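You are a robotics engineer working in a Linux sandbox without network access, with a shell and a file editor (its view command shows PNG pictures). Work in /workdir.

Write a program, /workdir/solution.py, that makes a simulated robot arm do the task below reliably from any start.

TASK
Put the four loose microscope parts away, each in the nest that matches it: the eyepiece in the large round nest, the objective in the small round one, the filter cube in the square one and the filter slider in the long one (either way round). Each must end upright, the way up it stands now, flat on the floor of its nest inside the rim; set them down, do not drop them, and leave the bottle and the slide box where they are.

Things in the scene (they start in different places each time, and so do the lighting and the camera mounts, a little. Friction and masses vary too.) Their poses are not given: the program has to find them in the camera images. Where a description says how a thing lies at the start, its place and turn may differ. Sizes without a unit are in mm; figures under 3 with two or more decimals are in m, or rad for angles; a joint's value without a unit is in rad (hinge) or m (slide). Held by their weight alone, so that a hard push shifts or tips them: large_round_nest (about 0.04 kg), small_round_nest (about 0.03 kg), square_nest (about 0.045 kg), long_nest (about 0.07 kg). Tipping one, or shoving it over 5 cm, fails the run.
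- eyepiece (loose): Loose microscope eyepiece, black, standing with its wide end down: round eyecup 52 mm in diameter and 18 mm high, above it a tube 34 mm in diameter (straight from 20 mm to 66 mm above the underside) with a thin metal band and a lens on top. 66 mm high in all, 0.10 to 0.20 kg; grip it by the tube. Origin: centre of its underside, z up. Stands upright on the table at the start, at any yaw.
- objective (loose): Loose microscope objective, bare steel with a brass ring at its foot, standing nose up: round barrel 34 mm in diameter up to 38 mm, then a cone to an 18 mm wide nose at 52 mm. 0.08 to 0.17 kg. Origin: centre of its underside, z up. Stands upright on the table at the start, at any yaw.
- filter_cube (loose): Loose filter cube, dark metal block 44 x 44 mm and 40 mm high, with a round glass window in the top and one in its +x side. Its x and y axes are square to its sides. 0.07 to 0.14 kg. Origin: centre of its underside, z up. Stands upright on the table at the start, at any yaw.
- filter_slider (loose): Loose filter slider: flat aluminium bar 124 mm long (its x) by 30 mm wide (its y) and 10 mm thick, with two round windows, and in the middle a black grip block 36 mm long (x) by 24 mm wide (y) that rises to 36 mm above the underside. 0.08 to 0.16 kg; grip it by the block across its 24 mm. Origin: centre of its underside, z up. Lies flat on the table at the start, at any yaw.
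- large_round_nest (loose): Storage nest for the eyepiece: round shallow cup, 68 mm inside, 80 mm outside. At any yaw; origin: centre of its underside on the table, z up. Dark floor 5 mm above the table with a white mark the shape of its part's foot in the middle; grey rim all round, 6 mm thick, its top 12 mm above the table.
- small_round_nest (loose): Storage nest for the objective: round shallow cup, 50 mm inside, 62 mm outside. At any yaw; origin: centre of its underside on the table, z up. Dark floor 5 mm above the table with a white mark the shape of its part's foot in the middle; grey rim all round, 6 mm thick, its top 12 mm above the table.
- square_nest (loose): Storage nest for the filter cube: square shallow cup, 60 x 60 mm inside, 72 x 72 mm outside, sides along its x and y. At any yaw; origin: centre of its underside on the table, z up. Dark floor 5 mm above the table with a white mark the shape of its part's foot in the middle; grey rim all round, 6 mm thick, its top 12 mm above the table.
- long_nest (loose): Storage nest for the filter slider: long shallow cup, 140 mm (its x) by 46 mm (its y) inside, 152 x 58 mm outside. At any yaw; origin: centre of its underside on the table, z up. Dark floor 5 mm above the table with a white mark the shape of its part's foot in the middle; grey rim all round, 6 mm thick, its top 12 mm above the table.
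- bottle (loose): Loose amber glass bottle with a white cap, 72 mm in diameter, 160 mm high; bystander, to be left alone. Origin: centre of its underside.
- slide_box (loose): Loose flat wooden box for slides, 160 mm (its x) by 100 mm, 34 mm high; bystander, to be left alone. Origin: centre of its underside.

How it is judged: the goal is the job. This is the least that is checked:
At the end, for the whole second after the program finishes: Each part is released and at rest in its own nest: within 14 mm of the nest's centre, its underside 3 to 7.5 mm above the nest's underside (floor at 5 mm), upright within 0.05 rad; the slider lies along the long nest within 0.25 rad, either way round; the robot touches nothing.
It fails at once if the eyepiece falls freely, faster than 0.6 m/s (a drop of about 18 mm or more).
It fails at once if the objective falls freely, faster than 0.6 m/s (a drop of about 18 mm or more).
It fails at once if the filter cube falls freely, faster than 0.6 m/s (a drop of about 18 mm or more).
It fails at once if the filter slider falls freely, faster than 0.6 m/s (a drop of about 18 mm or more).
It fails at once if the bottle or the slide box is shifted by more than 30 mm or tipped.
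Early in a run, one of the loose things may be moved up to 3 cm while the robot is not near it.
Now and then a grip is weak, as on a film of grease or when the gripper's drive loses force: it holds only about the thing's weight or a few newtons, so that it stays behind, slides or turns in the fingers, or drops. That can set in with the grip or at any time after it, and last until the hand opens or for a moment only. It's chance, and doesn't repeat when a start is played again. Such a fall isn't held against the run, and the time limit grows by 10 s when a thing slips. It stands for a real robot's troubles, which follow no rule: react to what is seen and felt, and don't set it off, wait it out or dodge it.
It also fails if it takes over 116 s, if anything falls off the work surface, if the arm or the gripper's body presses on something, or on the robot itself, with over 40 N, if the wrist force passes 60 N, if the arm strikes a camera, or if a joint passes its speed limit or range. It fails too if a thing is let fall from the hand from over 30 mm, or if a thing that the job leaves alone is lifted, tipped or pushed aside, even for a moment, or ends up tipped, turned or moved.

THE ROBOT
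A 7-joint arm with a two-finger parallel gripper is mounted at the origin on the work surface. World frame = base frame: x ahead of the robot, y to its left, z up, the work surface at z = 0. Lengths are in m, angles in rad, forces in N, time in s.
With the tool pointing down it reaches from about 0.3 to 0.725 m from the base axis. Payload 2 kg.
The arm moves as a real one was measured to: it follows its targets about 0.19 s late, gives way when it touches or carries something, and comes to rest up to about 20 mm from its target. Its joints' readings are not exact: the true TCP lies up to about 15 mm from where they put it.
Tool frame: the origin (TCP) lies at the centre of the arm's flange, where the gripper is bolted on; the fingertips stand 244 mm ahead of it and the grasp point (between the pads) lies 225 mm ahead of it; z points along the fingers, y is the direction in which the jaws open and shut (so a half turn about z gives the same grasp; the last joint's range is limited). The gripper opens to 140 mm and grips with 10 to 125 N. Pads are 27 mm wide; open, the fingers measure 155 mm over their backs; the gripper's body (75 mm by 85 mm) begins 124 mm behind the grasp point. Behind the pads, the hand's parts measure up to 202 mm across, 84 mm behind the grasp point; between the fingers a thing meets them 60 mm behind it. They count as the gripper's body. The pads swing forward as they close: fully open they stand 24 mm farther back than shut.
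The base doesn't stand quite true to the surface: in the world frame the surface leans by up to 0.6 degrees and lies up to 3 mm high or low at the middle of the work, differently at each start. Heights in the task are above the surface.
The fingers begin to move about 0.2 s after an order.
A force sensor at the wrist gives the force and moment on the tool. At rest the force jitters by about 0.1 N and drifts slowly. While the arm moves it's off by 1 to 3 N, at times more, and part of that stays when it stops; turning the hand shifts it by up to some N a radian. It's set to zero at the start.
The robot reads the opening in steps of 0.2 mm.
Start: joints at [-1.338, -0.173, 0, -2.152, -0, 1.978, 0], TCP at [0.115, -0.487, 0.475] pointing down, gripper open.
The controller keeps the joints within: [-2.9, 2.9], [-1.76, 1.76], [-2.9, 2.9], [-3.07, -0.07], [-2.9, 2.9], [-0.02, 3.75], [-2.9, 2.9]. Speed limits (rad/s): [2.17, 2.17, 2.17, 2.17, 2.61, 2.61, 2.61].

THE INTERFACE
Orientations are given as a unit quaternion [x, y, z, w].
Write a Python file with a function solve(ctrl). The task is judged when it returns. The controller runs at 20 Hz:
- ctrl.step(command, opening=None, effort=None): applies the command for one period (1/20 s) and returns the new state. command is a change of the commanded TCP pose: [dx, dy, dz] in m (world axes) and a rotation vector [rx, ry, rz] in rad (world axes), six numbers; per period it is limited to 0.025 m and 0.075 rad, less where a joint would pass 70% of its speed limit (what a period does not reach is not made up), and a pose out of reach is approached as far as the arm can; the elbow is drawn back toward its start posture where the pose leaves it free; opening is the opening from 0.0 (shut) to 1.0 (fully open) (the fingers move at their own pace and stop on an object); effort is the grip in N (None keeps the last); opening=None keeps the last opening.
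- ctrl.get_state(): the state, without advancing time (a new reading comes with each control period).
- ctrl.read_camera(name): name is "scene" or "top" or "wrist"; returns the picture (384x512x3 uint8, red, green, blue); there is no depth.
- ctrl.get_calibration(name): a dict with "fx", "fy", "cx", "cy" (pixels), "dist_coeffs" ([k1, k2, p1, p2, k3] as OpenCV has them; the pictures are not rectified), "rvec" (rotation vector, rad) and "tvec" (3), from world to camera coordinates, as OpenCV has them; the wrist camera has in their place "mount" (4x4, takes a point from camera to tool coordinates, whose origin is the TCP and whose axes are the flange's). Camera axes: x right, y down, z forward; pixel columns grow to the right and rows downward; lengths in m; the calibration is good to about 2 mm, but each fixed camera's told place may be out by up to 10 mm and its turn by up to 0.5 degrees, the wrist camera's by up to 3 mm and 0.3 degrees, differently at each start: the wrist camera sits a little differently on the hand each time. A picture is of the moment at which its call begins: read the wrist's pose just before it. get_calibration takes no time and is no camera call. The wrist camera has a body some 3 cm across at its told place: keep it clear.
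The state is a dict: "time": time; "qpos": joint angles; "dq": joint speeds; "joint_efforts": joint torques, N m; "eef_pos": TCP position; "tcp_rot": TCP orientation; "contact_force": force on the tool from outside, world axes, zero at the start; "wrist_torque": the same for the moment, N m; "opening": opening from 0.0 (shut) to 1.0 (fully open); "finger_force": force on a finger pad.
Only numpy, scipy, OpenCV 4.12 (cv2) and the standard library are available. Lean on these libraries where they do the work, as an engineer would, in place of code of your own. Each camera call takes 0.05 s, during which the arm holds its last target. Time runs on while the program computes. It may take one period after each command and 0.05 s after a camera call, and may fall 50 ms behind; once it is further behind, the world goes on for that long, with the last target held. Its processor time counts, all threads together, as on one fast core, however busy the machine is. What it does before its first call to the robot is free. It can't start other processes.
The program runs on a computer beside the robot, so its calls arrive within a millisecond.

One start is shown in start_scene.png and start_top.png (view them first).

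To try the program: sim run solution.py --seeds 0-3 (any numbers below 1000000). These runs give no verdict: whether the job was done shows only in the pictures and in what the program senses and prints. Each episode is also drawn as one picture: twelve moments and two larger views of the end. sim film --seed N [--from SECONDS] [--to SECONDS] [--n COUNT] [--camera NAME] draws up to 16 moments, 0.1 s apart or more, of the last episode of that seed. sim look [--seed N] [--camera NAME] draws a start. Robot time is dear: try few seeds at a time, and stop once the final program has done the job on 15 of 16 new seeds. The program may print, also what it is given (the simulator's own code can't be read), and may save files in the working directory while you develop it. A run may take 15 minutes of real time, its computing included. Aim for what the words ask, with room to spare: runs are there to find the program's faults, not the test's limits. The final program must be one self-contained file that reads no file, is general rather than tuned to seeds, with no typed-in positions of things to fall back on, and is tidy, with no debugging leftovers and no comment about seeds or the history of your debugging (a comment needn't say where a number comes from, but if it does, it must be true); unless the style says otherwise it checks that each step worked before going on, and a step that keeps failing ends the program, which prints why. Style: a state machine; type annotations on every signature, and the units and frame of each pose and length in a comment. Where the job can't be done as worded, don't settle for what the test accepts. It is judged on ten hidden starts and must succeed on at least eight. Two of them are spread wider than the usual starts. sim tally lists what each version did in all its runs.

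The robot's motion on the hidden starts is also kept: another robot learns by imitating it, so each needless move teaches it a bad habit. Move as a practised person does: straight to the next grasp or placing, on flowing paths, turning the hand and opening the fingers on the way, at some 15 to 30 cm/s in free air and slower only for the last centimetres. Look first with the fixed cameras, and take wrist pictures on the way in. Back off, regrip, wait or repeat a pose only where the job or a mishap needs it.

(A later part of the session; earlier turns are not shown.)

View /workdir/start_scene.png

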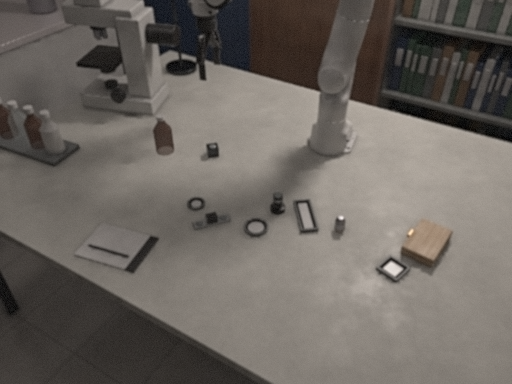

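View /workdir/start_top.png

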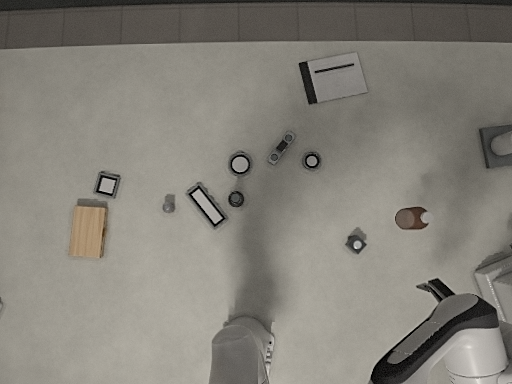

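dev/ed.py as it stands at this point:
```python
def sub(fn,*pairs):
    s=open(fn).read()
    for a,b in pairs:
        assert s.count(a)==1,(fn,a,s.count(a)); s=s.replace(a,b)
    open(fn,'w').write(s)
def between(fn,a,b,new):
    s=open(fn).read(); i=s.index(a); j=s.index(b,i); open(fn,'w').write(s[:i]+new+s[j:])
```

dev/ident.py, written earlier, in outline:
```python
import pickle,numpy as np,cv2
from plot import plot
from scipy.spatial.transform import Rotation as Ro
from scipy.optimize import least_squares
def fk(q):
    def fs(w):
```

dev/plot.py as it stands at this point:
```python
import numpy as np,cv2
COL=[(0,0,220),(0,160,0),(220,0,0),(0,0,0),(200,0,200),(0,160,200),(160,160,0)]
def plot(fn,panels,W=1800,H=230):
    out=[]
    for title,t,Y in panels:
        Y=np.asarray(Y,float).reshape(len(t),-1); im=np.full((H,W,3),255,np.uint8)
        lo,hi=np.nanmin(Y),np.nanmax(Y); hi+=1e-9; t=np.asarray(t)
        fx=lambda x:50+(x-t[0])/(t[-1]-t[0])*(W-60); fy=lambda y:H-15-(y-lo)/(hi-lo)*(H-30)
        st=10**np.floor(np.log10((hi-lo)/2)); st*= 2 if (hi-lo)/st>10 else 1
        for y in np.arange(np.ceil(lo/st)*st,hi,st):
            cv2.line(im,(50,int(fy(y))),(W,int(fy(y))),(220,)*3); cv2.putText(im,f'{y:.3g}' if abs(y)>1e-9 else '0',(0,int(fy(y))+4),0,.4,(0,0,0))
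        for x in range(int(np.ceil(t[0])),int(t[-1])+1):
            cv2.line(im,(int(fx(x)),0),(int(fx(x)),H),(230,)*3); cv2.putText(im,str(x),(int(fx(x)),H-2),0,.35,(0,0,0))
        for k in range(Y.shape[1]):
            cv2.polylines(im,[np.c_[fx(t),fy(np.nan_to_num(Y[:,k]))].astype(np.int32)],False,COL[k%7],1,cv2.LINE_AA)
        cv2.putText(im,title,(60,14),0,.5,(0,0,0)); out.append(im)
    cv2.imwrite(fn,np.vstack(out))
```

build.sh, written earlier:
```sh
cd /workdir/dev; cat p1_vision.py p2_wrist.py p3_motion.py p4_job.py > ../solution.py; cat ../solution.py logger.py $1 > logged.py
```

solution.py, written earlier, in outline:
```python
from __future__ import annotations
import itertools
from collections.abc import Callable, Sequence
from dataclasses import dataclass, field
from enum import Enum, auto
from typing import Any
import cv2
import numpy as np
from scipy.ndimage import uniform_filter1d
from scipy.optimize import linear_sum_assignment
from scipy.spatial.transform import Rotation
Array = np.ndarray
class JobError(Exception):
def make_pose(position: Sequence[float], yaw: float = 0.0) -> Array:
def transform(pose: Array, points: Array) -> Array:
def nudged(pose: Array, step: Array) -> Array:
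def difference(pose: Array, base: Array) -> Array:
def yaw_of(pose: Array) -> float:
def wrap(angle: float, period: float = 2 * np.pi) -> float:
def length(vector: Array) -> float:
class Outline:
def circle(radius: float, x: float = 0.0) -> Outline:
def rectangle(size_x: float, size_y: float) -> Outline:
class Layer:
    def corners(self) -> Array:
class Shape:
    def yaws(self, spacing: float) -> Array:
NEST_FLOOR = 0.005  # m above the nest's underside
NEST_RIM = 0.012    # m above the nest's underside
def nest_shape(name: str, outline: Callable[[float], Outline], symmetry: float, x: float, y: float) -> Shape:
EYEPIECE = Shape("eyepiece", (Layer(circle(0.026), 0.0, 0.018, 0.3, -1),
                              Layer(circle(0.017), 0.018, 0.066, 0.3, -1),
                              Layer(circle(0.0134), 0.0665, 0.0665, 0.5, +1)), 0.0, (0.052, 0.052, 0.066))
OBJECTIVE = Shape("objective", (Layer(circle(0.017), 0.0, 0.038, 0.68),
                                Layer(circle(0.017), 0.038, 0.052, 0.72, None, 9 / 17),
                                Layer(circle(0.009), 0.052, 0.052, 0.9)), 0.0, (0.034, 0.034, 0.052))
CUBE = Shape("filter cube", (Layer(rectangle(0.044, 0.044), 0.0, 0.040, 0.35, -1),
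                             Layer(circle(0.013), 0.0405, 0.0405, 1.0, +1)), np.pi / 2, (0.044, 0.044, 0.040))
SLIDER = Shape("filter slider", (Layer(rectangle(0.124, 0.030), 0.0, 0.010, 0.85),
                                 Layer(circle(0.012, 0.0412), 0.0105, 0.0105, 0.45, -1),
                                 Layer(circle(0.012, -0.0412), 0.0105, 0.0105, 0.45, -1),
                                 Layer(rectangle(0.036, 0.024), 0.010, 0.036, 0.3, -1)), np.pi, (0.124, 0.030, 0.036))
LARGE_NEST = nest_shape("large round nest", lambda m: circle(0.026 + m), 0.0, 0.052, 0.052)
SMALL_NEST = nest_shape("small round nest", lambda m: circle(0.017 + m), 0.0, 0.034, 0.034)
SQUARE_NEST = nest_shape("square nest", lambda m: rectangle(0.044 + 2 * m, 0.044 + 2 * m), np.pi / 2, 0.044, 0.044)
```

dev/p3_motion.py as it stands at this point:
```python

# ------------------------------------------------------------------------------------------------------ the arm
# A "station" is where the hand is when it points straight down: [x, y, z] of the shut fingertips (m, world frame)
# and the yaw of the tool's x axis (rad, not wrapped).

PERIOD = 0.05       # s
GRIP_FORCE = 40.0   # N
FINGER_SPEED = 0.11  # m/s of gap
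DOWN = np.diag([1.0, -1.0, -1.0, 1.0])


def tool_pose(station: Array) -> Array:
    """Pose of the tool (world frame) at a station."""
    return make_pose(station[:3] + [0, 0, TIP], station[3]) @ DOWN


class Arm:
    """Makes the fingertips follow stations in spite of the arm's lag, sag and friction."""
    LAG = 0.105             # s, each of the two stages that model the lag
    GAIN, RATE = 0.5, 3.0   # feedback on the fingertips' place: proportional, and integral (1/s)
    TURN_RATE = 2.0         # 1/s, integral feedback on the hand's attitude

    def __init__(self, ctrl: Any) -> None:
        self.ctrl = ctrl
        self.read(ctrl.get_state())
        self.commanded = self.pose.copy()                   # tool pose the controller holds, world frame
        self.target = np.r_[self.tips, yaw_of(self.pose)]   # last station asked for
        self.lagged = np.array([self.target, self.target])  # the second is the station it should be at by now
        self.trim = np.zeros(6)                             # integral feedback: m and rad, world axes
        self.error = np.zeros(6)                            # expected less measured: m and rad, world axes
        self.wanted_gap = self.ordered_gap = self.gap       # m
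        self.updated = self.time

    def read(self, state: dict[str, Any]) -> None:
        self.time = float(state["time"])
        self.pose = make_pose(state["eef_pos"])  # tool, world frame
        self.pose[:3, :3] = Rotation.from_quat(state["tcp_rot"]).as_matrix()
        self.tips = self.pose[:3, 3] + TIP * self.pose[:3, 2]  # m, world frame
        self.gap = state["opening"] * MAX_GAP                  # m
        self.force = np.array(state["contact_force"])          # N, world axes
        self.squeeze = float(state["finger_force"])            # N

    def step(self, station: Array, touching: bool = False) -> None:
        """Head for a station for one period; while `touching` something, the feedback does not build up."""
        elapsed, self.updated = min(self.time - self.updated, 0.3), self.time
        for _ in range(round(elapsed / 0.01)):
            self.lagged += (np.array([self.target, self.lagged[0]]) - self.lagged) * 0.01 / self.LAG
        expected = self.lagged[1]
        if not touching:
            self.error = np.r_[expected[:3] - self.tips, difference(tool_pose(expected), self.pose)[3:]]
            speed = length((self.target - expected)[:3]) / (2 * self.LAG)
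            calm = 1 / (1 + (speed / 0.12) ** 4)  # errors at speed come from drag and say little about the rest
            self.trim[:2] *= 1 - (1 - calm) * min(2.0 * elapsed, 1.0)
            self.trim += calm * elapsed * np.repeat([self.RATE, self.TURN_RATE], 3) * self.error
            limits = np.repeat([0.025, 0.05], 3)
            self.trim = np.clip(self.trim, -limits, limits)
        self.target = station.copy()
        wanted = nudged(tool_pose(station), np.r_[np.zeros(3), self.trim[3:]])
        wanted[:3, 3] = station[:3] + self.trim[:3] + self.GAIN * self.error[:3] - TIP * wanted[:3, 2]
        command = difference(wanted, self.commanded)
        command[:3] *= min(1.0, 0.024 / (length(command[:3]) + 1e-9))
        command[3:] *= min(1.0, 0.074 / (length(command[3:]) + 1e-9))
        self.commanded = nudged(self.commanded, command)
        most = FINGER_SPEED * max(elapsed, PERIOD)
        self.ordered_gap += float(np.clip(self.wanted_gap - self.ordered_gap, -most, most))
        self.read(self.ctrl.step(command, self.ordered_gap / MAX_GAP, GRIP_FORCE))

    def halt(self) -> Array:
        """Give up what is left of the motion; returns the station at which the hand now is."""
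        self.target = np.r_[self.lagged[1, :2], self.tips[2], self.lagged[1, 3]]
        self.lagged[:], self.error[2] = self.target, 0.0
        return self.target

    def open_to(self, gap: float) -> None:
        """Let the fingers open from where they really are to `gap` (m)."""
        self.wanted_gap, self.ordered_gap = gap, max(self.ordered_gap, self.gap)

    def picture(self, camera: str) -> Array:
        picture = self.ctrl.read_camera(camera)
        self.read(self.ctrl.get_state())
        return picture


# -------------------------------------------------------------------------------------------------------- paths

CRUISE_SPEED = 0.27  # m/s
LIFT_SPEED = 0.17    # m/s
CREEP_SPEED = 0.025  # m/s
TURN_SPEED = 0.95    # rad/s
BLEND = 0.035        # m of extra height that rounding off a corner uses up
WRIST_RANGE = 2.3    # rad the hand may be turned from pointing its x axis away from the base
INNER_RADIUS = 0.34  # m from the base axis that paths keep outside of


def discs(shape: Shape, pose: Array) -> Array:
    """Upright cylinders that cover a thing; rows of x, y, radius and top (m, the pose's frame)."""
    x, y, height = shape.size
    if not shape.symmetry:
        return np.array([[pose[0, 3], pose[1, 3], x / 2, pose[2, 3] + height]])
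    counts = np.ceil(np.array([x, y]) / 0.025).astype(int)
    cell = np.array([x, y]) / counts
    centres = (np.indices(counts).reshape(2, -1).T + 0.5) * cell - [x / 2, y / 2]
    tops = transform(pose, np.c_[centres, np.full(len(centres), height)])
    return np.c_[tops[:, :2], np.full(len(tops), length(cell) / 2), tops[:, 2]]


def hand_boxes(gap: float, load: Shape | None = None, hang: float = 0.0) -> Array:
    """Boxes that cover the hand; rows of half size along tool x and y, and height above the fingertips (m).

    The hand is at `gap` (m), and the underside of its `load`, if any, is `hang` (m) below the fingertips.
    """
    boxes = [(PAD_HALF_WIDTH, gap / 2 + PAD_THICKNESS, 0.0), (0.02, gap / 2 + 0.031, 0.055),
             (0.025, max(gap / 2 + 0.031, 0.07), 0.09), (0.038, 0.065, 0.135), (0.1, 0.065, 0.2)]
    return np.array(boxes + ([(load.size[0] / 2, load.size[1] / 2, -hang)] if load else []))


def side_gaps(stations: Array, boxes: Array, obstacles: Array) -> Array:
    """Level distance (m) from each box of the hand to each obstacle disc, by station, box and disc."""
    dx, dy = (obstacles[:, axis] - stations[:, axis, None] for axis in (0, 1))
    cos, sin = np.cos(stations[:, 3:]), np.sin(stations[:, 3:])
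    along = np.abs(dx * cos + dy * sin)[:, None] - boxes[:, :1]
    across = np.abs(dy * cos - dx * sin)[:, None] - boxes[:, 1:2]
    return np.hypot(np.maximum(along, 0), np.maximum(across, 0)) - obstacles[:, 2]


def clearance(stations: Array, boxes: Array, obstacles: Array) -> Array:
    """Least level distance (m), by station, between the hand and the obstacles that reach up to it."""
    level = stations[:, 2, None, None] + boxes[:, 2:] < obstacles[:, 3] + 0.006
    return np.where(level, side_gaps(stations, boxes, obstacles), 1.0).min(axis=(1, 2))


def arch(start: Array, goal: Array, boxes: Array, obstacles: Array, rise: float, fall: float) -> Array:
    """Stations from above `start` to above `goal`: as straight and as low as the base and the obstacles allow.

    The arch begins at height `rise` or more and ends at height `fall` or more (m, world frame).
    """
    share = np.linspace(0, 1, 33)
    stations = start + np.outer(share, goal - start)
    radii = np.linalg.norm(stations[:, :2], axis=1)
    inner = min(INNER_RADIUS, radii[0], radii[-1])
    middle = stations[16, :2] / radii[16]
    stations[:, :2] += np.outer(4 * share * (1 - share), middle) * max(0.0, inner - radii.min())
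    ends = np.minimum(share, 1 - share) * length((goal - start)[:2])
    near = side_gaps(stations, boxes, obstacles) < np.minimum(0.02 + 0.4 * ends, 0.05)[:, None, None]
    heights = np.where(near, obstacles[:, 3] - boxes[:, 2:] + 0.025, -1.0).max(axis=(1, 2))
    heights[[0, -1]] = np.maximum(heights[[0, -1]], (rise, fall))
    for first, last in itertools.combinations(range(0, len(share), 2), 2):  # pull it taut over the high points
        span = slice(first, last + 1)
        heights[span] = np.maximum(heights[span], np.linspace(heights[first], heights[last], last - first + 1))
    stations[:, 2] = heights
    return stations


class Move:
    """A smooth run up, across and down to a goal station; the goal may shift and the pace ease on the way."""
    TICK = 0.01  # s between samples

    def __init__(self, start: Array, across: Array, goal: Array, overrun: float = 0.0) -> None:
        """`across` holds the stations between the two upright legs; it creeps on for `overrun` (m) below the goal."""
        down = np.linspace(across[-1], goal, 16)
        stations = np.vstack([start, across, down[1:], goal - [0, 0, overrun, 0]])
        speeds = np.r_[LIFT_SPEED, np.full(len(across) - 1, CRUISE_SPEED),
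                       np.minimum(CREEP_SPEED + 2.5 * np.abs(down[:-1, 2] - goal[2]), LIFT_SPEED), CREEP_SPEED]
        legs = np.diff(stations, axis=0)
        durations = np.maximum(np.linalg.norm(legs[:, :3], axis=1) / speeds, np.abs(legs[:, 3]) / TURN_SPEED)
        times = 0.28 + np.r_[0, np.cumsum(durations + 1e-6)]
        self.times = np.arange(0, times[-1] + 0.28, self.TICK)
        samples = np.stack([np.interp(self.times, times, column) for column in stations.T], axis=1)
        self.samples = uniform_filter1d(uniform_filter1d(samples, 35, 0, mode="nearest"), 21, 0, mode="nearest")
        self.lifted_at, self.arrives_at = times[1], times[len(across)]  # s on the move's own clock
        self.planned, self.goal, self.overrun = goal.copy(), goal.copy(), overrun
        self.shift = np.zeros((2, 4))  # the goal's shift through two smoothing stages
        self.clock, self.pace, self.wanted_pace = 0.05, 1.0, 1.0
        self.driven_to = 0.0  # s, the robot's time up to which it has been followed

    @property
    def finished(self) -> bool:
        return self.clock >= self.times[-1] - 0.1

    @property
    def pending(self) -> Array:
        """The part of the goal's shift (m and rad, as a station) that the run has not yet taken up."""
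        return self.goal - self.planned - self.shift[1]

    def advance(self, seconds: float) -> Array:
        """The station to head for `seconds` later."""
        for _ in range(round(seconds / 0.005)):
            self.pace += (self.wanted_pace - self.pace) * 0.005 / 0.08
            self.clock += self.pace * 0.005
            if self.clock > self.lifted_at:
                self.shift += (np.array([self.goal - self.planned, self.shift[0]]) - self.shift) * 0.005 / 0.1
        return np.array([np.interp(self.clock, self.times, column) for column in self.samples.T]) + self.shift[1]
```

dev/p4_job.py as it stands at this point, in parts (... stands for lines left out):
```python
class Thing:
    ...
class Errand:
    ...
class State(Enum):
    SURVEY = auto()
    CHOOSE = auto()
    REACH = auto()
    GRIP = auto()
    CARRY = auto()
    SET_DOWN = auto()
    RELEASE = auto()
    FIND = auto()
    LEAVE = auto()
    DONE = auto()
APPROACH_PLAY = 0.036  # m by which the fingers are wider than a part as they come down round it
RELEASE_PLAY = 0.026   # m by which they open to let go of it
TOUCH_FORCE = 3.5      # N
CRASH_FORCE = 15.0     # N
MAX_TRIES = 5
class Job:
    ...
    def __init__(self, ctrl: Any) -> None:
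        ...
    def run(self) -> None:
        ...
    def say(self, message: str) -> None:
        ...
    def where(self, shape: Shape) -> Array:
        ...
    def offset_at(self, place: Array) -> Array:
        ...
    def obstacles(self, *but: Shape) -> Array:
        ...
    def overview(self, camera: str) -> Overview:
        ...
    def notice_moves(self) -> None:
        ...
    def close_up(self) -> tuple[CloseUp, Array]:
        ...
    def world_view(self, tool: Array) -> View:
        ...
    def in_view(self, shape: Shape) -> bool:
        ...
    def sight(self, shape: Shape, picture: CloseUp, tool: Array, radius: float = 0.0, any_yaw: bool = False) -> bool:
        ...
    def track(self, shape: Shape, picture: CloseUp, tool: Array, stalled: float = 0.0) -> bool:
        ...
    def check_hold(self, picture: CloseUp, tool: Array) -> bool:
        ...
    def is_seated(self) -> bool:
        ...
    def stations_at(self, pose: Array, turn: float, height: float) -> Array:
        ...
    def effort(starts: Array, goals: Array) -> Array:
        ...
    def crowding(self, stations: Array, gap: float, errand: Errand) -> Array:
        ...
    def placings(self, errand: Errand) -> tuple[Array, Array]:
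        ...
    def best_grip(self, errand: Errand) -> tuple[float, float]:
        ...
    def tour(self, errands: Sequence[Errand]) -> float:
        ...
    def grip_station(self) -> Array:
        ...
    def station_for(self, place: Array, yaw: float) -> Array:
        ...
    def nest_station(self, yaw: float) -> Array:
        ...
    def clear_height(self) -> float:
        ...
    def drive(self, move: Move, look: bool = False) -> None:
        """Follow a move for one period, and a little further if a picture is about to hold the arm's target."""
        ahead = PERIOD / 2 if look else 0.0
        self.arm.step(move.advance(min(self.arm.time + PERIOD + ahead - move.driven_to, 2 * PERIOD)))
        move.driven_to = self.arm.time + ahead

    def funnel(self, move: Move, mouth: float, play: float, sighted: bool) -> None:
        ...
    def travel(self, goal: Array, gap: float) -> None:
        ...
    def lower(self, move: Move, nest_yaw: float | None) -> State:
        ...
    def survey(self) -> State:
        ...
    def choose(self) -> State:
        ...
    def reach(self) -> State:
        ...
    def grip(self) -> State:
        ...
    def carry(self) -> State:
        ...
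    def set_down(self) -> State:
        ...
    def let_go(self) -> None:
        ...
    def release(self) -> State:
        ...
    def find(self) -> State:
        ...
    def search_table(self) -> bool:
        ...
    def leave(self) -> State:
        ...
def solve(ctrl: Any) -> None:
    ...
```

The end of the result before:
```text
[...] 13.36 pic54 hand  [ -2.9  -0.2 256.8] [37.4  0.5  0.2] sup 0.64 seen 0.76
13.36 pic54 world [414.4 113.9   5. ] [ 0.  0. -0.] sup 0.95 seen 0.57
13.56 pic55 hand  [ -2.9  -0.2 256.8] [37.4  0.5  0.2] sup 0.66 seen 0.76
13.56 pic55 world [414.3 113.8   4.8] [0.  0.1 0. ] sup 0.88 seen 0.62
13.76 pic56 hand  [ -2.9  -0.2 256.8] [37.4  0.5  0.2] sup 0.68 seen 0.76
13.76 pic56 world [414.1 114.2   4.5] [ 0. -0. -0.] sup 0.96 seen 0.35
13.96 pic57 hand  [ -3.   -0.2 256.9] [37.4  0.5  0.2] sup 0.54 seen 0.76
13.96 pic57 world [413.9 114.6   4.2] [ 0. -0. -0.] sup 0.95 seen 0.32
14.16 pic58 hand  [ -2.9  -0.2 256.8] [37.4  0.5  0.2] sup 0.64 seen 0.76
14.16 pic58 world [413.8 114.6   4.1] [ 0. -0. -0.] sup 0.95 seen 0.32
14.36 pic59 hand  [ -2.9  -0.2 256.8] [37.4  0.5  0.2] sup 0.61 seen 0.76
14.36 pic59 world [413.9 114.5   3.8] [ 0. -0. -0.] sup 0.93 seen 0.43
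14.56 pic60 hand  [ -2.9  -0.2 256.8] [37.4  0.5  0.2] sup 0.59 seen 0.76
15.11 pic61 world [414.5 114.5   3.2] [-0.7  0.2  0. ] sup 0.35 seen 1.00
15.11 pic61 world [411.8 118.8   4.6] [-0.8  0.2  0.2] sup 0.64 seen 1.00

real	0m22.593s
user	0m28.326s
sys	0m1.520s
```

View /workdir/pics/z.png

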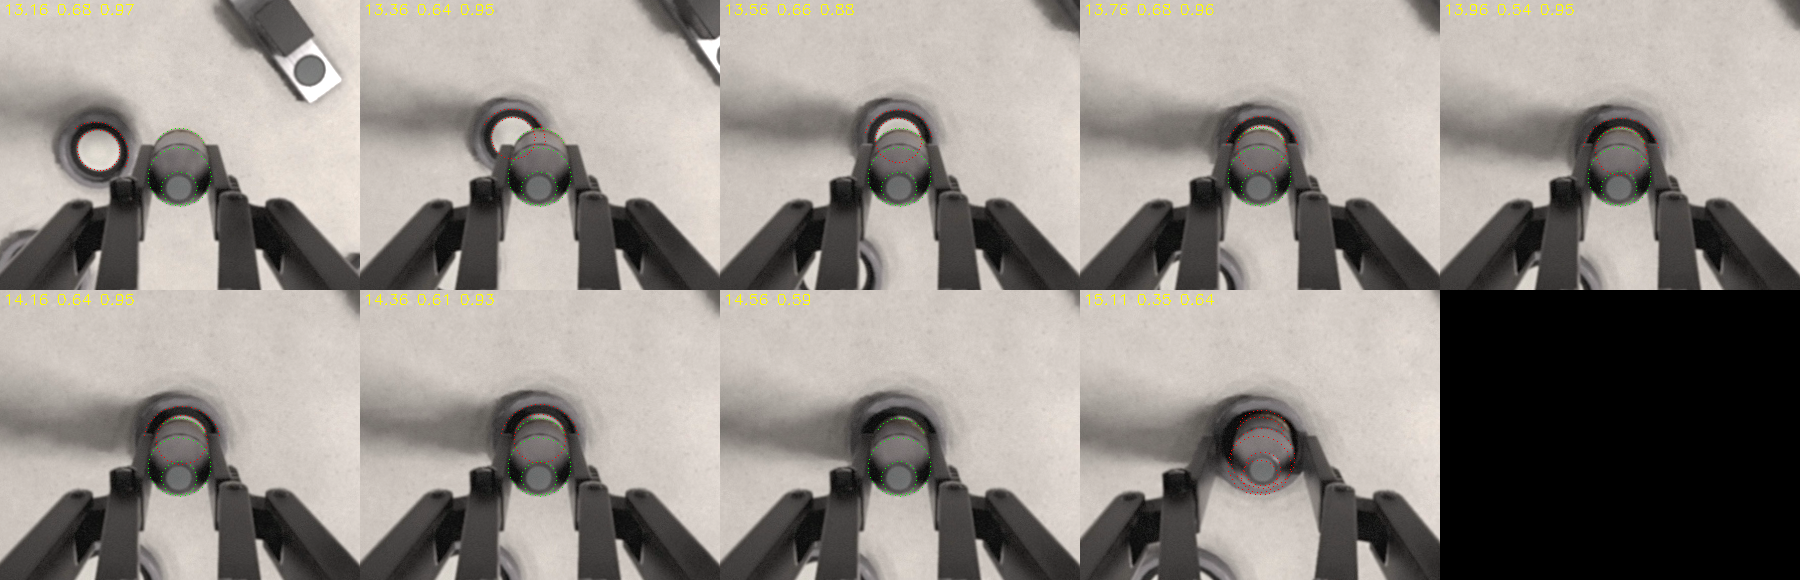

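```bash
cd /workdir/dev; python3 - <<'E'
from ed import *
between('p3_motion.py',"class Arm:","    def read(",'''# The arm's links as modified Denavit-Hartenberg rows (m, m, rad); they reproduce the TCP readings.
LINKS = ((0, 0.333, 0), (0, 0, -np.pi / 2), (0, 0.316, np.pi / 2), (0.0825, 0, np.pi / 2),
         (-0.0825, 0.384, -np.pi / 2), (0, 0, np.pi / 2), (0.088, 0.107, np.pi / 2))
# The arm behaves like springs and dampers with dry friction; these values were fitted to recorded motion.
JOINT_STIFFNESS = np.diag([52.0, 13.0, 53.0, 27.0, 40.0, 12.7, 7.9])  # N m/rad
JOINT_DAMPING = np.diag([9.1, 4.0, 7.4, 6.2, 3.3, 1.8, 1.1])          # N m s/rad
JOINT_FRICTION = np.array([0.55, 0.96, 0.54, 0.84, 1.07, 0.42, 0.54])  # N m
TOOL_STIFFNESS = np.diag([336.0] * 3 + [24.0] * 3)                    # N/m and N m/rad
TOOL_DAMPING = np.diag([35.0] * 3 + [3.7] * 3)                        # N s/m and N m s/rad


def jacobian_at(joints: Array) -> Array:
    """6x7 matrix from joint speeds (rad/s) to the TCP's velocity (m/s, rad/s; world axes)."""
    frame, axes, origins = np.eye(4), [], []
    for (a, d, twist), angle in zip(LINKS, joints):
        frame = frame @ nudged(np.eye(4), np.array([a, 0, 0, twist, 0, 0])) @ make_pose([0, 0, d], angle)
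        axes.append(frame[:3, 2])
        origins.append(frame[:3, 3])
    return np.vstack([np.cross(axes, frame[:3, 3] - origins).T, np.transpose(axes)])


class Arm:
    """Makes the fingertips follow stations in spite of the arm's drag, friction and sag."""
    EASE = 0.11             # s, time constant with which the hand is led after the stations asked for
    DELAY = 0.10            # s by which the arm answers late
    GAIN, RATE = 0.3, 2.5   # feedback on the fingertips' place: proportional, and integral (1/s)
    TURN_RATE = 1.5         # 1/s, integral feedback on the hand's attitude
    SOFT = 0.02
    FF = 0.9

    def __init__(self, ctrl: Any) -> None:
        self.ctrl = ctrl
        self.read(ctrl.get_state())
        self.commanded = self.pose.copy()                  # tool pose the controller holds, world frame
        self.target = np.r_[self.tips, yaw_of(self.pose)]  # last station asked for
        self.trail = [np.r_[self.time, self.target]]       # recent times (s) and the stations it was led to then
        self.trim = np.zeros(6)                            # integral feedback: m and rad, world axes
        self.error = np.zeros(6)                           # expected less measured: m and rad, world axes
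        self.rubbing = np.zeros(7)                         # share of each joint's friction being pushed against
        self.wanted_gap = self.ordered_gap = self.gap      # m

''')
sub('p3_motion.py',('''        self.squeeze = float(state["finger_force"])            # N
''','''        self.squeeze = float(state["finger_force"])            # N
        self.joints, self.joint_speeds = np.array(state["qpos"]), np.array(state["dq"])  # rad, rad/s
'''))
between('p3_motion.py',"    def step(","        command = difference(",'''    def expected(self) -> Array:
        """The station at which the hand should be now."""
        times, *columns = np.transpose(self.trail)
        return np.array([np.interp(self.time - self.DELAY, times, column) for column in columns])

    def lead(self, velocity: Array) -> Array:
        """How far (m, rad; world axes) the target must run ahead for a station velocity (m/s, rad/s)."""
        jacobian = jacobian_at(self.joints)
        inverse = np.linalg.pinv(jacobian, 1e-2)
        speeds = inverse @ (np.r_[velocity[:3], 0, 0, velocity[3]] - jacobian @ self.joint_speeds) + self.joint_speeds
        self.rubbing += 0.6 * (np.tanh(speeds / self.SOFT) - self.rubbing)
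        torques = (JOINT_DAMPING + jacobian.T @ TOOL_DAMPING @ jacobian) @ speeds + self.FF * JOINT_FRICTION * self.rubbing
        return jacobian @ np.linalg.solve(JOINT_STIFFNESS + jacobian.T @ TOOL_STIFFNESS @ jacobian, torques)

    def step(self, station: Array, touching: bool = False, ahead: float = 0.0) -> None:
        """Head for one period for a station that is due `ahead` (s) after that period.

        While the hand is `touching` something, the feedback does not build up.
        """
        elapsed = float(np.clip(self.time + ahead - self.trail[-1][0], PERIOD / 2, 2 * PERIOD))
        if not touching:
            expected = self.expected()
            self.error = np.r_[expected[:3] - self.tips, difference(tool_pose(expected), self.pose)[3:]]
            self.trim += elapsed * np.repeat([self.RATE, self.TURN_RATE], 3) * self.error
            limits = np.repeat([0.025, 0.05], 3)
            self.trim = np.clip(self.trim, -limits, limits)
        led = self.trail[-1][1:]
        velocity = (station - led) / (self.EASE + elapsed)
        led = led + velocity * elapsed
        self.target, self.trail = station.copy(), self.trail[-7:] + [np.r_[self.time + ahead, led]]
        wanted = nudged(tool_pose(led), np.r_[np.zeros(3), self.trim[3:]])
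        wanted[:3, 3] = led[:3] + self.trim[:3] + self.GAIN * self.error[:3] - TIP * wanted[:3, 2]
        wanted = nudged(wanted, self.lead(velocity))
''')
between('p3_motion.py',"        self.target = np.r_[self.lagged","        return self.target",'''        self.target = self.expected()
        self.target[2], self.error[2] = self.tips[2], 0.0
        self.trail = [np.r_[self.time - PERIOD, self.target]]
''')
sub('p3_motion.py',("self.trail = [np.r_[self.time, self.target]]       #","self.trail = [np.r_[self.time, self.target]]       #"))
sub('p4_job.py',("- move.driven_to, 2 * PERIOD)))","- move.driven_to, 2 * PERIOD)), ahead=ahead)"))
E
sh build.sh; cat > plant.py <<'E'
import numpy as np,sys
from ident import fk
from scipy.spatial.transform import Rotation as Ro
sys.path.insert(0,'..');import solution as S
H=.0125
class Plant:
    def __init__(s,rng,var=.15):
        p=np.load('plant.npy');s.p=p;s.e=np.exp(p[:28]);s.e[18:25]*=np.exp(rng.normal(0,var,7));s.e[9:18]*=np.exp(rng.normal(0,var/2,9));s.rng=rng
        s.q=np.array([-1.338,-.173,0,-2.152,0,1.978,0]);s.v=np.zeros(7);s.t=0;s.C=fk(s.q)[0];s.qc=s.q.copy();s.hist=[s.q.copy()]*30;s.load=1.;s.log=[]
    def get_state(s):
        T=fk(s.q)[0];return dict(time=s.t,qpos=s.q,dq=s.v+s.rng.normal(0,.003,7),eef_pos=T[:3,3],tcp_rot=Ro.from_matrix(T[:3,:3]).as_quat(),opening=.5,contact_force=np.zeros(3),finger_force=0)
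    def run(s):
        e=s.e;J=fk(s.q)[1];A=J[:3].T@J[:3];B=J[3:].T@J[3:];n=np.linalg.svd(J)[2][-1];n*=np.sign(n[2])
        K=np.diag(e[:7])+e[7]*A+e[8]*B;D=np.diag(e[9:16])+e[16]*A+e[17]*B;f=e[18:25];M=e[25]*A+e[26]*np.diag([1,1,1,1,.3,.3,.3]);g=D+M/H;v=s.v
        for k in range(4):
            s.hist=s.hist[1:]+[s.qc];er=.35*s.hist[-7]+.65*s.hist[-8]-s.q;er=er-n*(er@n+s.p[29]*s.q[2]);b=K@er+M@v/H-J[2]*s.load
            for it in range(3):
                for j in range(7):
                    r=b[j]-g[j]@v+g[j,j]*v[j];v[j]=np.sign(r)*max(abs(r)-f[j],0)/g[j,j]
            s.q=s.q+v*H
        s.t+=.05
    def step(s,c,*a):
        s.C=S.nudged(s.C,np.array(c));qc=s.q.copy()
        for _ in range(2):
            T,J=fk(qc);qc=qc+np.linalg.pinv(J)@S.difference(s.C,T)
        s.qc=qc;s.run();return s.get_state()
    def read_camera(s,n): s.run()
def trial(seed,log=None):
    rng=np.random.default_rng(seed);P=Plant(rng);J=S.Job.__new__(S.Job);J.arm=arm=S.Arm(P);out=[]
    for k in range(6):
        b=rng.uniform(-.8,.8);r=rng.uniform(.4,.68);goal=np.array([r*np.cos(b),r*np.sin(b),.02,b+rng.uniform(-.9,.9)]);P.load=1+1.3*(k%2)
        st=arm.target;ac=S.arch(st,goal,S.hand_boxes(.07),np.array([[2,2,.01,.01]]),st[2]+.045*(k>0),.075);mv=S.Move(st,ac,goal);tick=0;t0=arm.time;em=[];lift=0;vz=[]
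        while not mv.finished:
            J.drive(mv,look:=tick%3==2);tick+=1
            if look: arm.picture('wrist')
            J.funnel(mv,goal[2]+.012,.003,True)
            if mv.clock>mv.arrives_at and arm.tips[2]<goal[2]+.009: em.append(np.linalg.norm((arm.tips-goal[:3])[:2]))
            if k and mv.clock<mv.arrives_at and arm.tips[2]<st[2]+.012: lift=max(lift,np.linalg.norm((arm.tips-st[:3])[:2]))
            if log is not None: log.append(np.r_[arm.time,arm.tips,arm.error,arm.commanded[:3,3]])
            if arm.time-t0>12: break
        out.append([max(em+[0])*1e3,arm.time-t0-mv.times[-1]+.15,lift*1e3,(arm.tips[2]-goal[2])*1e3])
        for _ in range(8): arm.step(goal,touching=_>3)
        out[-1].append(np.linalg.norm(arm.tips-goal[:3])*1e3)
    return out
def ev(kw):
    for k,v in kw.items(): setattr(S.Arm,k,v)
    o=np.vstack([trial(s) for s in range(6)]);return kw,o.mean(0).round(2),np.abs(o).max(0).round(2)
if __name__=='__main__':
    from multiprocessing import Pool
    base=dict(EASE=.11,DELAY=.1,GAIN=.3,RATE=2.5,TURN_RATE=1.5,SOFT=.02,FF=.9)
    V=[{}]+[{k:v} for k,vs in dict(EASE=[.07,.15],DELAY=[.06,.08,.13],GAIN=[0,.6],RATE=[1.5,3.5],TURN_RATE=[.5,3],SOFT=[.01,.04],FF=[0,.7,1.1]).items() for v in vs]
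    print('landing err, stall, lift drift, z at end, rest err')
    for v,r in zip(V,Pool(4).map(ev,[base|v for v in V])): print(v,r[1],r[2])
E
time OMP_NUM_THREADS=1 python3 plant.py
```

```text
landing err, stall, lift drift, z at end, rest err
multiprocessing.pool.RemoteTraceback: 
"""
Traceback (most recent call last):
  File "/workdir/dev/plant.py", line 47, in ev
    o=np.vstack([trial(s) for s in range(6)]);return kw,o.mean(0).round(2),np.abs(o).max(0).round(2)
                 ~~~~~^^^
  File "/workdir/dev/plant.py", line 34, in trial
    J.drive(mv,look:=tick%3==2);tick+=1
    ~~~~~~~^^^^^^^^^^^^^^^^^^^^
  File "/workdir/dev/../solution.py", line 1008, in drive
    self.arm.step(move.advance(min(self.arm.time + PERIOD + ahead - move.driven_to, 2 * PERIOD)), ahead=ahead)
    ~~~~~~~~~~~~~^^^^^^^^^^^^^^^^^^^^^^^^^^^^^^^^^^^^^^^^^^^^^^^^^^^^^^^^^^^^^^^^^^^^^^^^^^^^^^^^^^^^^^^^^^^^^
  File "/workdir/dev/../solution.py", line 611, in step
    wanted = nudged(wanted, self.lead(velocity))
                            ~~~~~~~~~^^^^^^^^^^
  File "/workdir/dev/../solution.py", line 586, in lead
    jacobian = jacobian_at(self.joints)
  File "/workdir/dev/../solution.py", line 543, in jacobian_at
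    frame = frame @ nudged(np.eye(4), np.array([a, 0, 0, twist, 0, 0])) @ make_pose([0, 0, d], angle)
                    ~~~~~~^^^^^^^^^^^^^^^^^^^^^^^^^^^^^^^^^^^^^^^^^^^^^
  File "/workdir/dev/../solution.py", line 48, in nudged
    result[:3, :3] = cv2.Rodrigues(step[3:])[0] @ pose[:3, :3]
                     ~~~~~~~~~~~~~^^^^^^^^^^
cv2.error: OpenCV(4.12.0) /io/opencv/modules/calib3d/src/calibration_base.cpp:151: error: (-210:Unsupported format or combination of formats) The matrices must have 32f or 64f data type in function 'Rodrigues'

"""

The above exception was the direct cause of the following exception:

Traceback (most recent call last):
  File "/workdir/dev/plant.py", line 53, in <module>
    for v,r in zip(V,Pool(4).map(ev,[base|v for v in V])): print(v,r[1],r[2])
                     ~~~~~~~~~~~^^^^^^^^^^^^^^^^^^^^^^^^
cv2.error: OpenCV(4.12.0) /io/opencv/modules/calib3d/src/calibration_base.cpp:151: error: (-210:Unsupported format or combination of formats) The matrices must have 32f or 64f data type in function 'Rodrigues'


real	0m0.628s
user	0m0.474s
sys	0m0.133s
```

```bash
cd /workdir/dev; sed -i 's/np.array(\[a, 0, 0, twist, 0, 0\])/np.array([a, 0.0, 0.0, twist, 0.0, 0.0])/' p3_motion.py; sh build.sh; time OMP_NUM_THREADS=1 python3 plant.py
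```

```text
landing err, stall, lift drift, z at end, rest err
{} [3.65 0.4  2.44 2.52 2.98] [7.14 1.32 5.42 5.3  6.1 ]
{'EASE': 0.07} [4.1  0.53 2.83 1.96 3.4 ] [8.34 1.68 6.14 5.32 6.2 ]
{'EASE': 0.15} [3.14 0.39 2.28 2.45 2.56] [8.21 0.71 4.9  6.09 5.86]
{'DELAY': 0.06} [3.6  0.57 2.59 2.9  3.4 ] [5.52 1.2  5.85 5.38 5.93]
{'DELAY': 0.08} [3.77 0.51 2.94 3.07 3.7 ] [6.4  0.94 5.95 5.4  6.16]
{'DELAY': 0.13} [4.89 0.21 2.37 2.59 3.18] [9.06 1.53 5.71 5.49 5.9 ]
{'GAIN': 0} [4.87 0.73 3.2  3.39 4.39] [10.6   2.06  6.81  7.39  7.48]
{'GAIN': 0.6} [3.29 0.35 2.19 2.26 2.31] [7.07 1.07 4.56 4.92 4.56]
{'RATE': 1.5} [2.39 0.44 2.09 1.83 2.6 ] [5.02 0.72 4.38 4.38 4.73]
{'RATE': 3.5} [4.87 0.61 2.87 3.12 3.53] [12.6   1.49  4.99  7.31  5.97]
{'TURN_RATE': 0.5} [3.41 0.41 2.33 2.37 2.77] [6.99 1.13 5.51 5.68 7.89]
{'TURN_RATE': 3} [3.6  0.42 2.66 3.1  3.52] [8.11 0.72 5.69 5.4  6.74]
{'SOFT': 0.01} [3.76 0.46 2.43 2.71 3.  ] [7.59 0.93 4.28 5.02 4.86]
{'SOFT': 0.04} [3.68 0.49 2.78 2.73 3.45] [7.19 1.54 5.51 5.16 6.32]
{'FF': 0} [2.54 0.47 3.15 1.55 1.6 ] [7.07 0.86 6.13 4.81 2.94]
{'FF': 0.7} [3.49 0.4  2.02 2.47 2.45] [8.36 0.71 4.35 5.04 6.3 ]
{'FF': 1.1} [3.85 0.48 2.96 2.38 3.63] [6.87 1.88 5.94 5.88 6.1 ]

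real	0m14.468s
user	0m47.959s
sys	0m0.120s
```

```bash
cd /workdir/dev; cat > t6.py <<'E'
from plant import *
from plot import plot
S.Arm.RATE=1.5;S.Arm.GAIN=.6
log=[];print(np.round(trial(1,log),1));L=np.array(log)[:200];t=L[:,0];v=np.gradient(L[:,1:4],t,axis=0)
plot('../pics/p.png',[('z',t,L[:,3]*1e3),('v',t,np.c_[np.hypot(v[:,0],v[:,1]),v[:,2]]),('err',t,L[:,4:7]*1e3),('rot',t,L[:,7:10]*57),('cmd step',t[1:],np.diff(L[:,10:],axis=0)*1e3)])
E
python3 t6.py
```

View /workdir/pics/p.png

```text
[[ 4.1  0.7  0.   2.3  3.5]
 [ 1.7  0.2  4.1  2.6  1.1]
 [ 2.   0.1  2.5  3.1  0.8]
 [ 2.1 -0.   0.9  1.   1. ]
 [ 3.8  0.2  1.3 -0.6  2.1]
 [ 1.   0.3  2.1 -0.1  1.1]]
```

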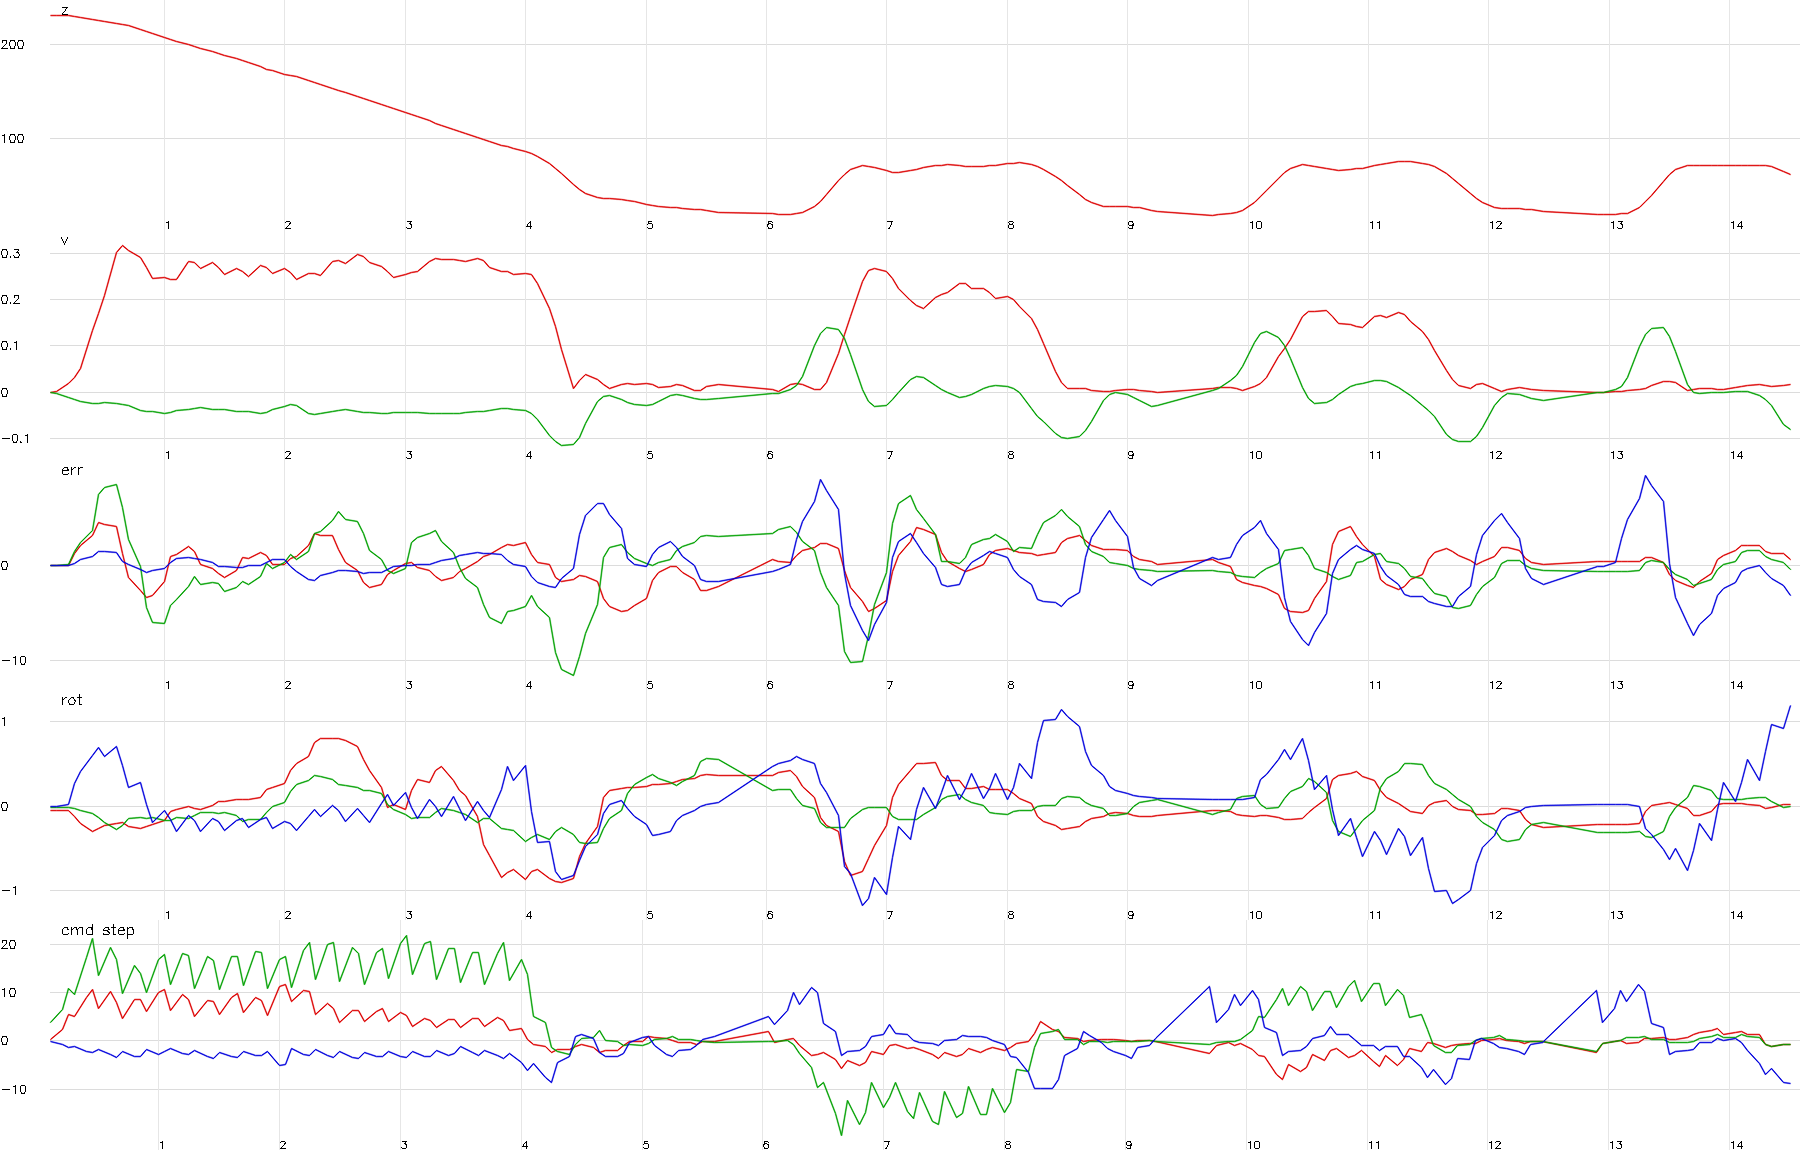

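```bash
cd /workdir/dev; python3 - <<'E'
from ed import *
sub('p3_motion.py',("    FF = 0.9\n","    FF = 0.9\n    MASS = 1.0\n    W1, W2 = 35, 21\n"),
("def lead(self, velocity: Array)","def lead(self, velocity: Array, acceleration: Array)"),
("for a station velocity (m/s, rad/s).","for a station velocity (per s) and acceleration."),
("        return jacobian @ np.linalg.solve(","        torques += self.MASS * (JOINT_INERTIA @ inverse + jacobian.T @ TOOL_MASS) @ np.r_[acceleration[:3], 0, 0, acceleration[3]]\n        return jacobian @ np.linalg.solve("),
("\n\ndef jacobian_at","JOINT_INERTIA = np.diag([0.2] * 4 + [0.06] * 3)                       # kg m^2\nTOOL_MASS = np.diag([5.1] * 3 + [0.0] * 3)                            # kg\n\n\ndef jacobian_at"),
("self.lead(velocity))","self.lead(velocity, (velocity - self.velocity) / elapsed))\n        self.velocity = velocity"),
("        self.trim = np.zeros(6) ","        self.velocity = np.zeros(4)                        # of that leading, m/s and rad/s\n        self.trim = np.zeros(6) "),
("        self.trail = [np.r_[self.time - PERIOD, self.target]]","        self.trail, self.velocity = [np.r_[self.time - PERIOD, self.target]], np.zeros(4)"),
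("samples, 35, 0, mode=\"nearest\"), 21,","samples, Arm.W1, 0, mode=\"nearest\"), Arm.W2,"),
("times = 0.28 +","half = (Arm.W1 + Arm.W2) / 200\n        times = half +"),("times[-1] + 0.28,","times[-1] + half,"))
sub('plant.py',("DELAY=.1,GAIN=.3,RATE=2.5,TURN_RATE=1.5,SOFT=.02,FF=.9)","DELAY=.09,GAIN=.5,RATE=1.5,TURN_RATE=1.,SOFT=.02,FF=.8,MASS=1,W1=41,W2=25)"),
("DELAY=[.06,.08,.13],GAIN=[0,.6],RATE=[1.5,3.5],TURN_RATE=[.5,3],SOFT=[.01,.04],FF=[0,.7,1.1])","DELAY=[.06,.075,.11],GAIN=[.2,.8,1.1],RATE=[.8,2.5],TURN_RATE=[.3,2],SOFT=[.01,.04],FF=[0,.5,1.],MASS=[0,.6],W1=[35,51])"),
("range(6)]);","range(10)]);"),("vz=[]","vz=[]"),("            if arm.time-t0>12","            vz.append(arm.error[:3]@arm.error[:3])\n            if arm.time-t0>12"),("lift*1e3,","lift*1e3,np.mean(vz)**.5*1e3,"),("lift drift,","lift drift, rms,"))
E
sh build.sh; time OMP_NUM_THREADS=1 python3 plant.py
```

```text
landing err, stall, lift drift, rms, z at end, rest err
{} [1.82 0.04 1.46 3.59 1.71 1.32] [3.11 0.34 3.39 5.35 3.32 2.29]
{'EASE': 0.07} [1.78 0.05 1.34 3.83 1.1  1.34] [3.19 0.34 3.44 5.72 3.22 2.4 ]
{'EASE': 0.15} [1.57 0.03 1.58 3.39 2.94 1.54] [3.13 0.29 3.88 5.2  4.51 2.2 ]
{'DELAY': 0.06} [2.37 0.31 1.63 4.99 0.31 1.27] [3.71 0.81 3.5  6.48 3.25 3.06]
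{'DELAY': 0.075} [2.24 0.17 1.5  4.55 0.6  1.22] [4.14 0.74 3.74 6.44 2.55 2.6 ]
{'DELAY': 0.11} [1.88 0.01 1.56 3.25 2.57 1.75] [3.6  0.13 3.35 4.57 3.72 2.63]
{'GAIN': 0.2} [1.93 0.16 1.57 4.06 1.22 1.28] [3.72 0.69 3.69 6.24 2.9  2.66]
{'GAIN': 0.8} [1.83 0.03 1.5  3.6  1.52 1.26] [3.22 0.19 2.98 4.79 3.5  2.53]
{'GAIN': 1.1} [2.67 0.08 1.79 3.91 0.69 1.78] [5.95 0.45 5.19 5.76 5.06 5.1 ]
{'RATE': 0.8} [1.93 0.03 1.62 3.5  1.66 1.54] [3.59 0.29 3.78 4.8  3.24 2.88]
{'RATE': 2.5} [1.93 0.04 1.39 3.93 1.84 1.45] [3.52 0.33 2.8  6.56 4.35 2.68]
{'TURN_RATE': 0.3} [1.72 0.04 1.43 3.62 1.74 1.32] [3.3  0.34 3.24 5.3  3.37 2.27]
{'TURN_RATE': 2} [1.98 0.04 1.42 3.62 1.61 1.47] [3.44 0.34 3.14 5.71 3.2  2.89]
{'SOFT': 0.01} [1.62 0.04 1.33 3.51 1.6  1.1 ] [2.99 0.34 3.28 5.15 3.26 1.94]
{'SOFT': 0.04} [2.03 0.05 1.63 3.76 1.95 1.44] [3.6  0.39 3.61 5.63 3.95 2.81]
{'FF': 0} [1.95 0.27 4.12 5.81 1.51 1.83] [3.52 0.74 7.16 8.55 3.75 3.72]
{'FF': 0.5} [1.73 0.06 2.39 4.2  2.12 1.48] [3.02 0.34 4.83 6.08 4.49 2.94]
{'FF': 1.0} [2.12 0.06 1.3  3.56 1.27 1.25] [3.79 0.39 2.86 5.28 2.8  2.38]
{'MASS': 0} [1.91 0.32 1.58 5.92 0.55 1.65] [3.68 0.66 3.26 8.33 2.86 2.9 ]
{'MASS': 0.6} [1.6  0.15 1.42 4.47 0.89 1.2 ] [3.15 0.49 3.15 6.9  2.87 2.12]
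{'W1': 35} [2.02 0.07 1.38 3.99 1.7  1.32] [3.6  0.4  3.25 5.71 3.64 2.35]
{'W1': 51} [1.72 0.04 1.57 3.4  1.41 1.32] [3.13 0.31 3.26 5.22 2.72 2.15]

real	0m26.779s
user	1m36.106s
sys	0m0.112s
```

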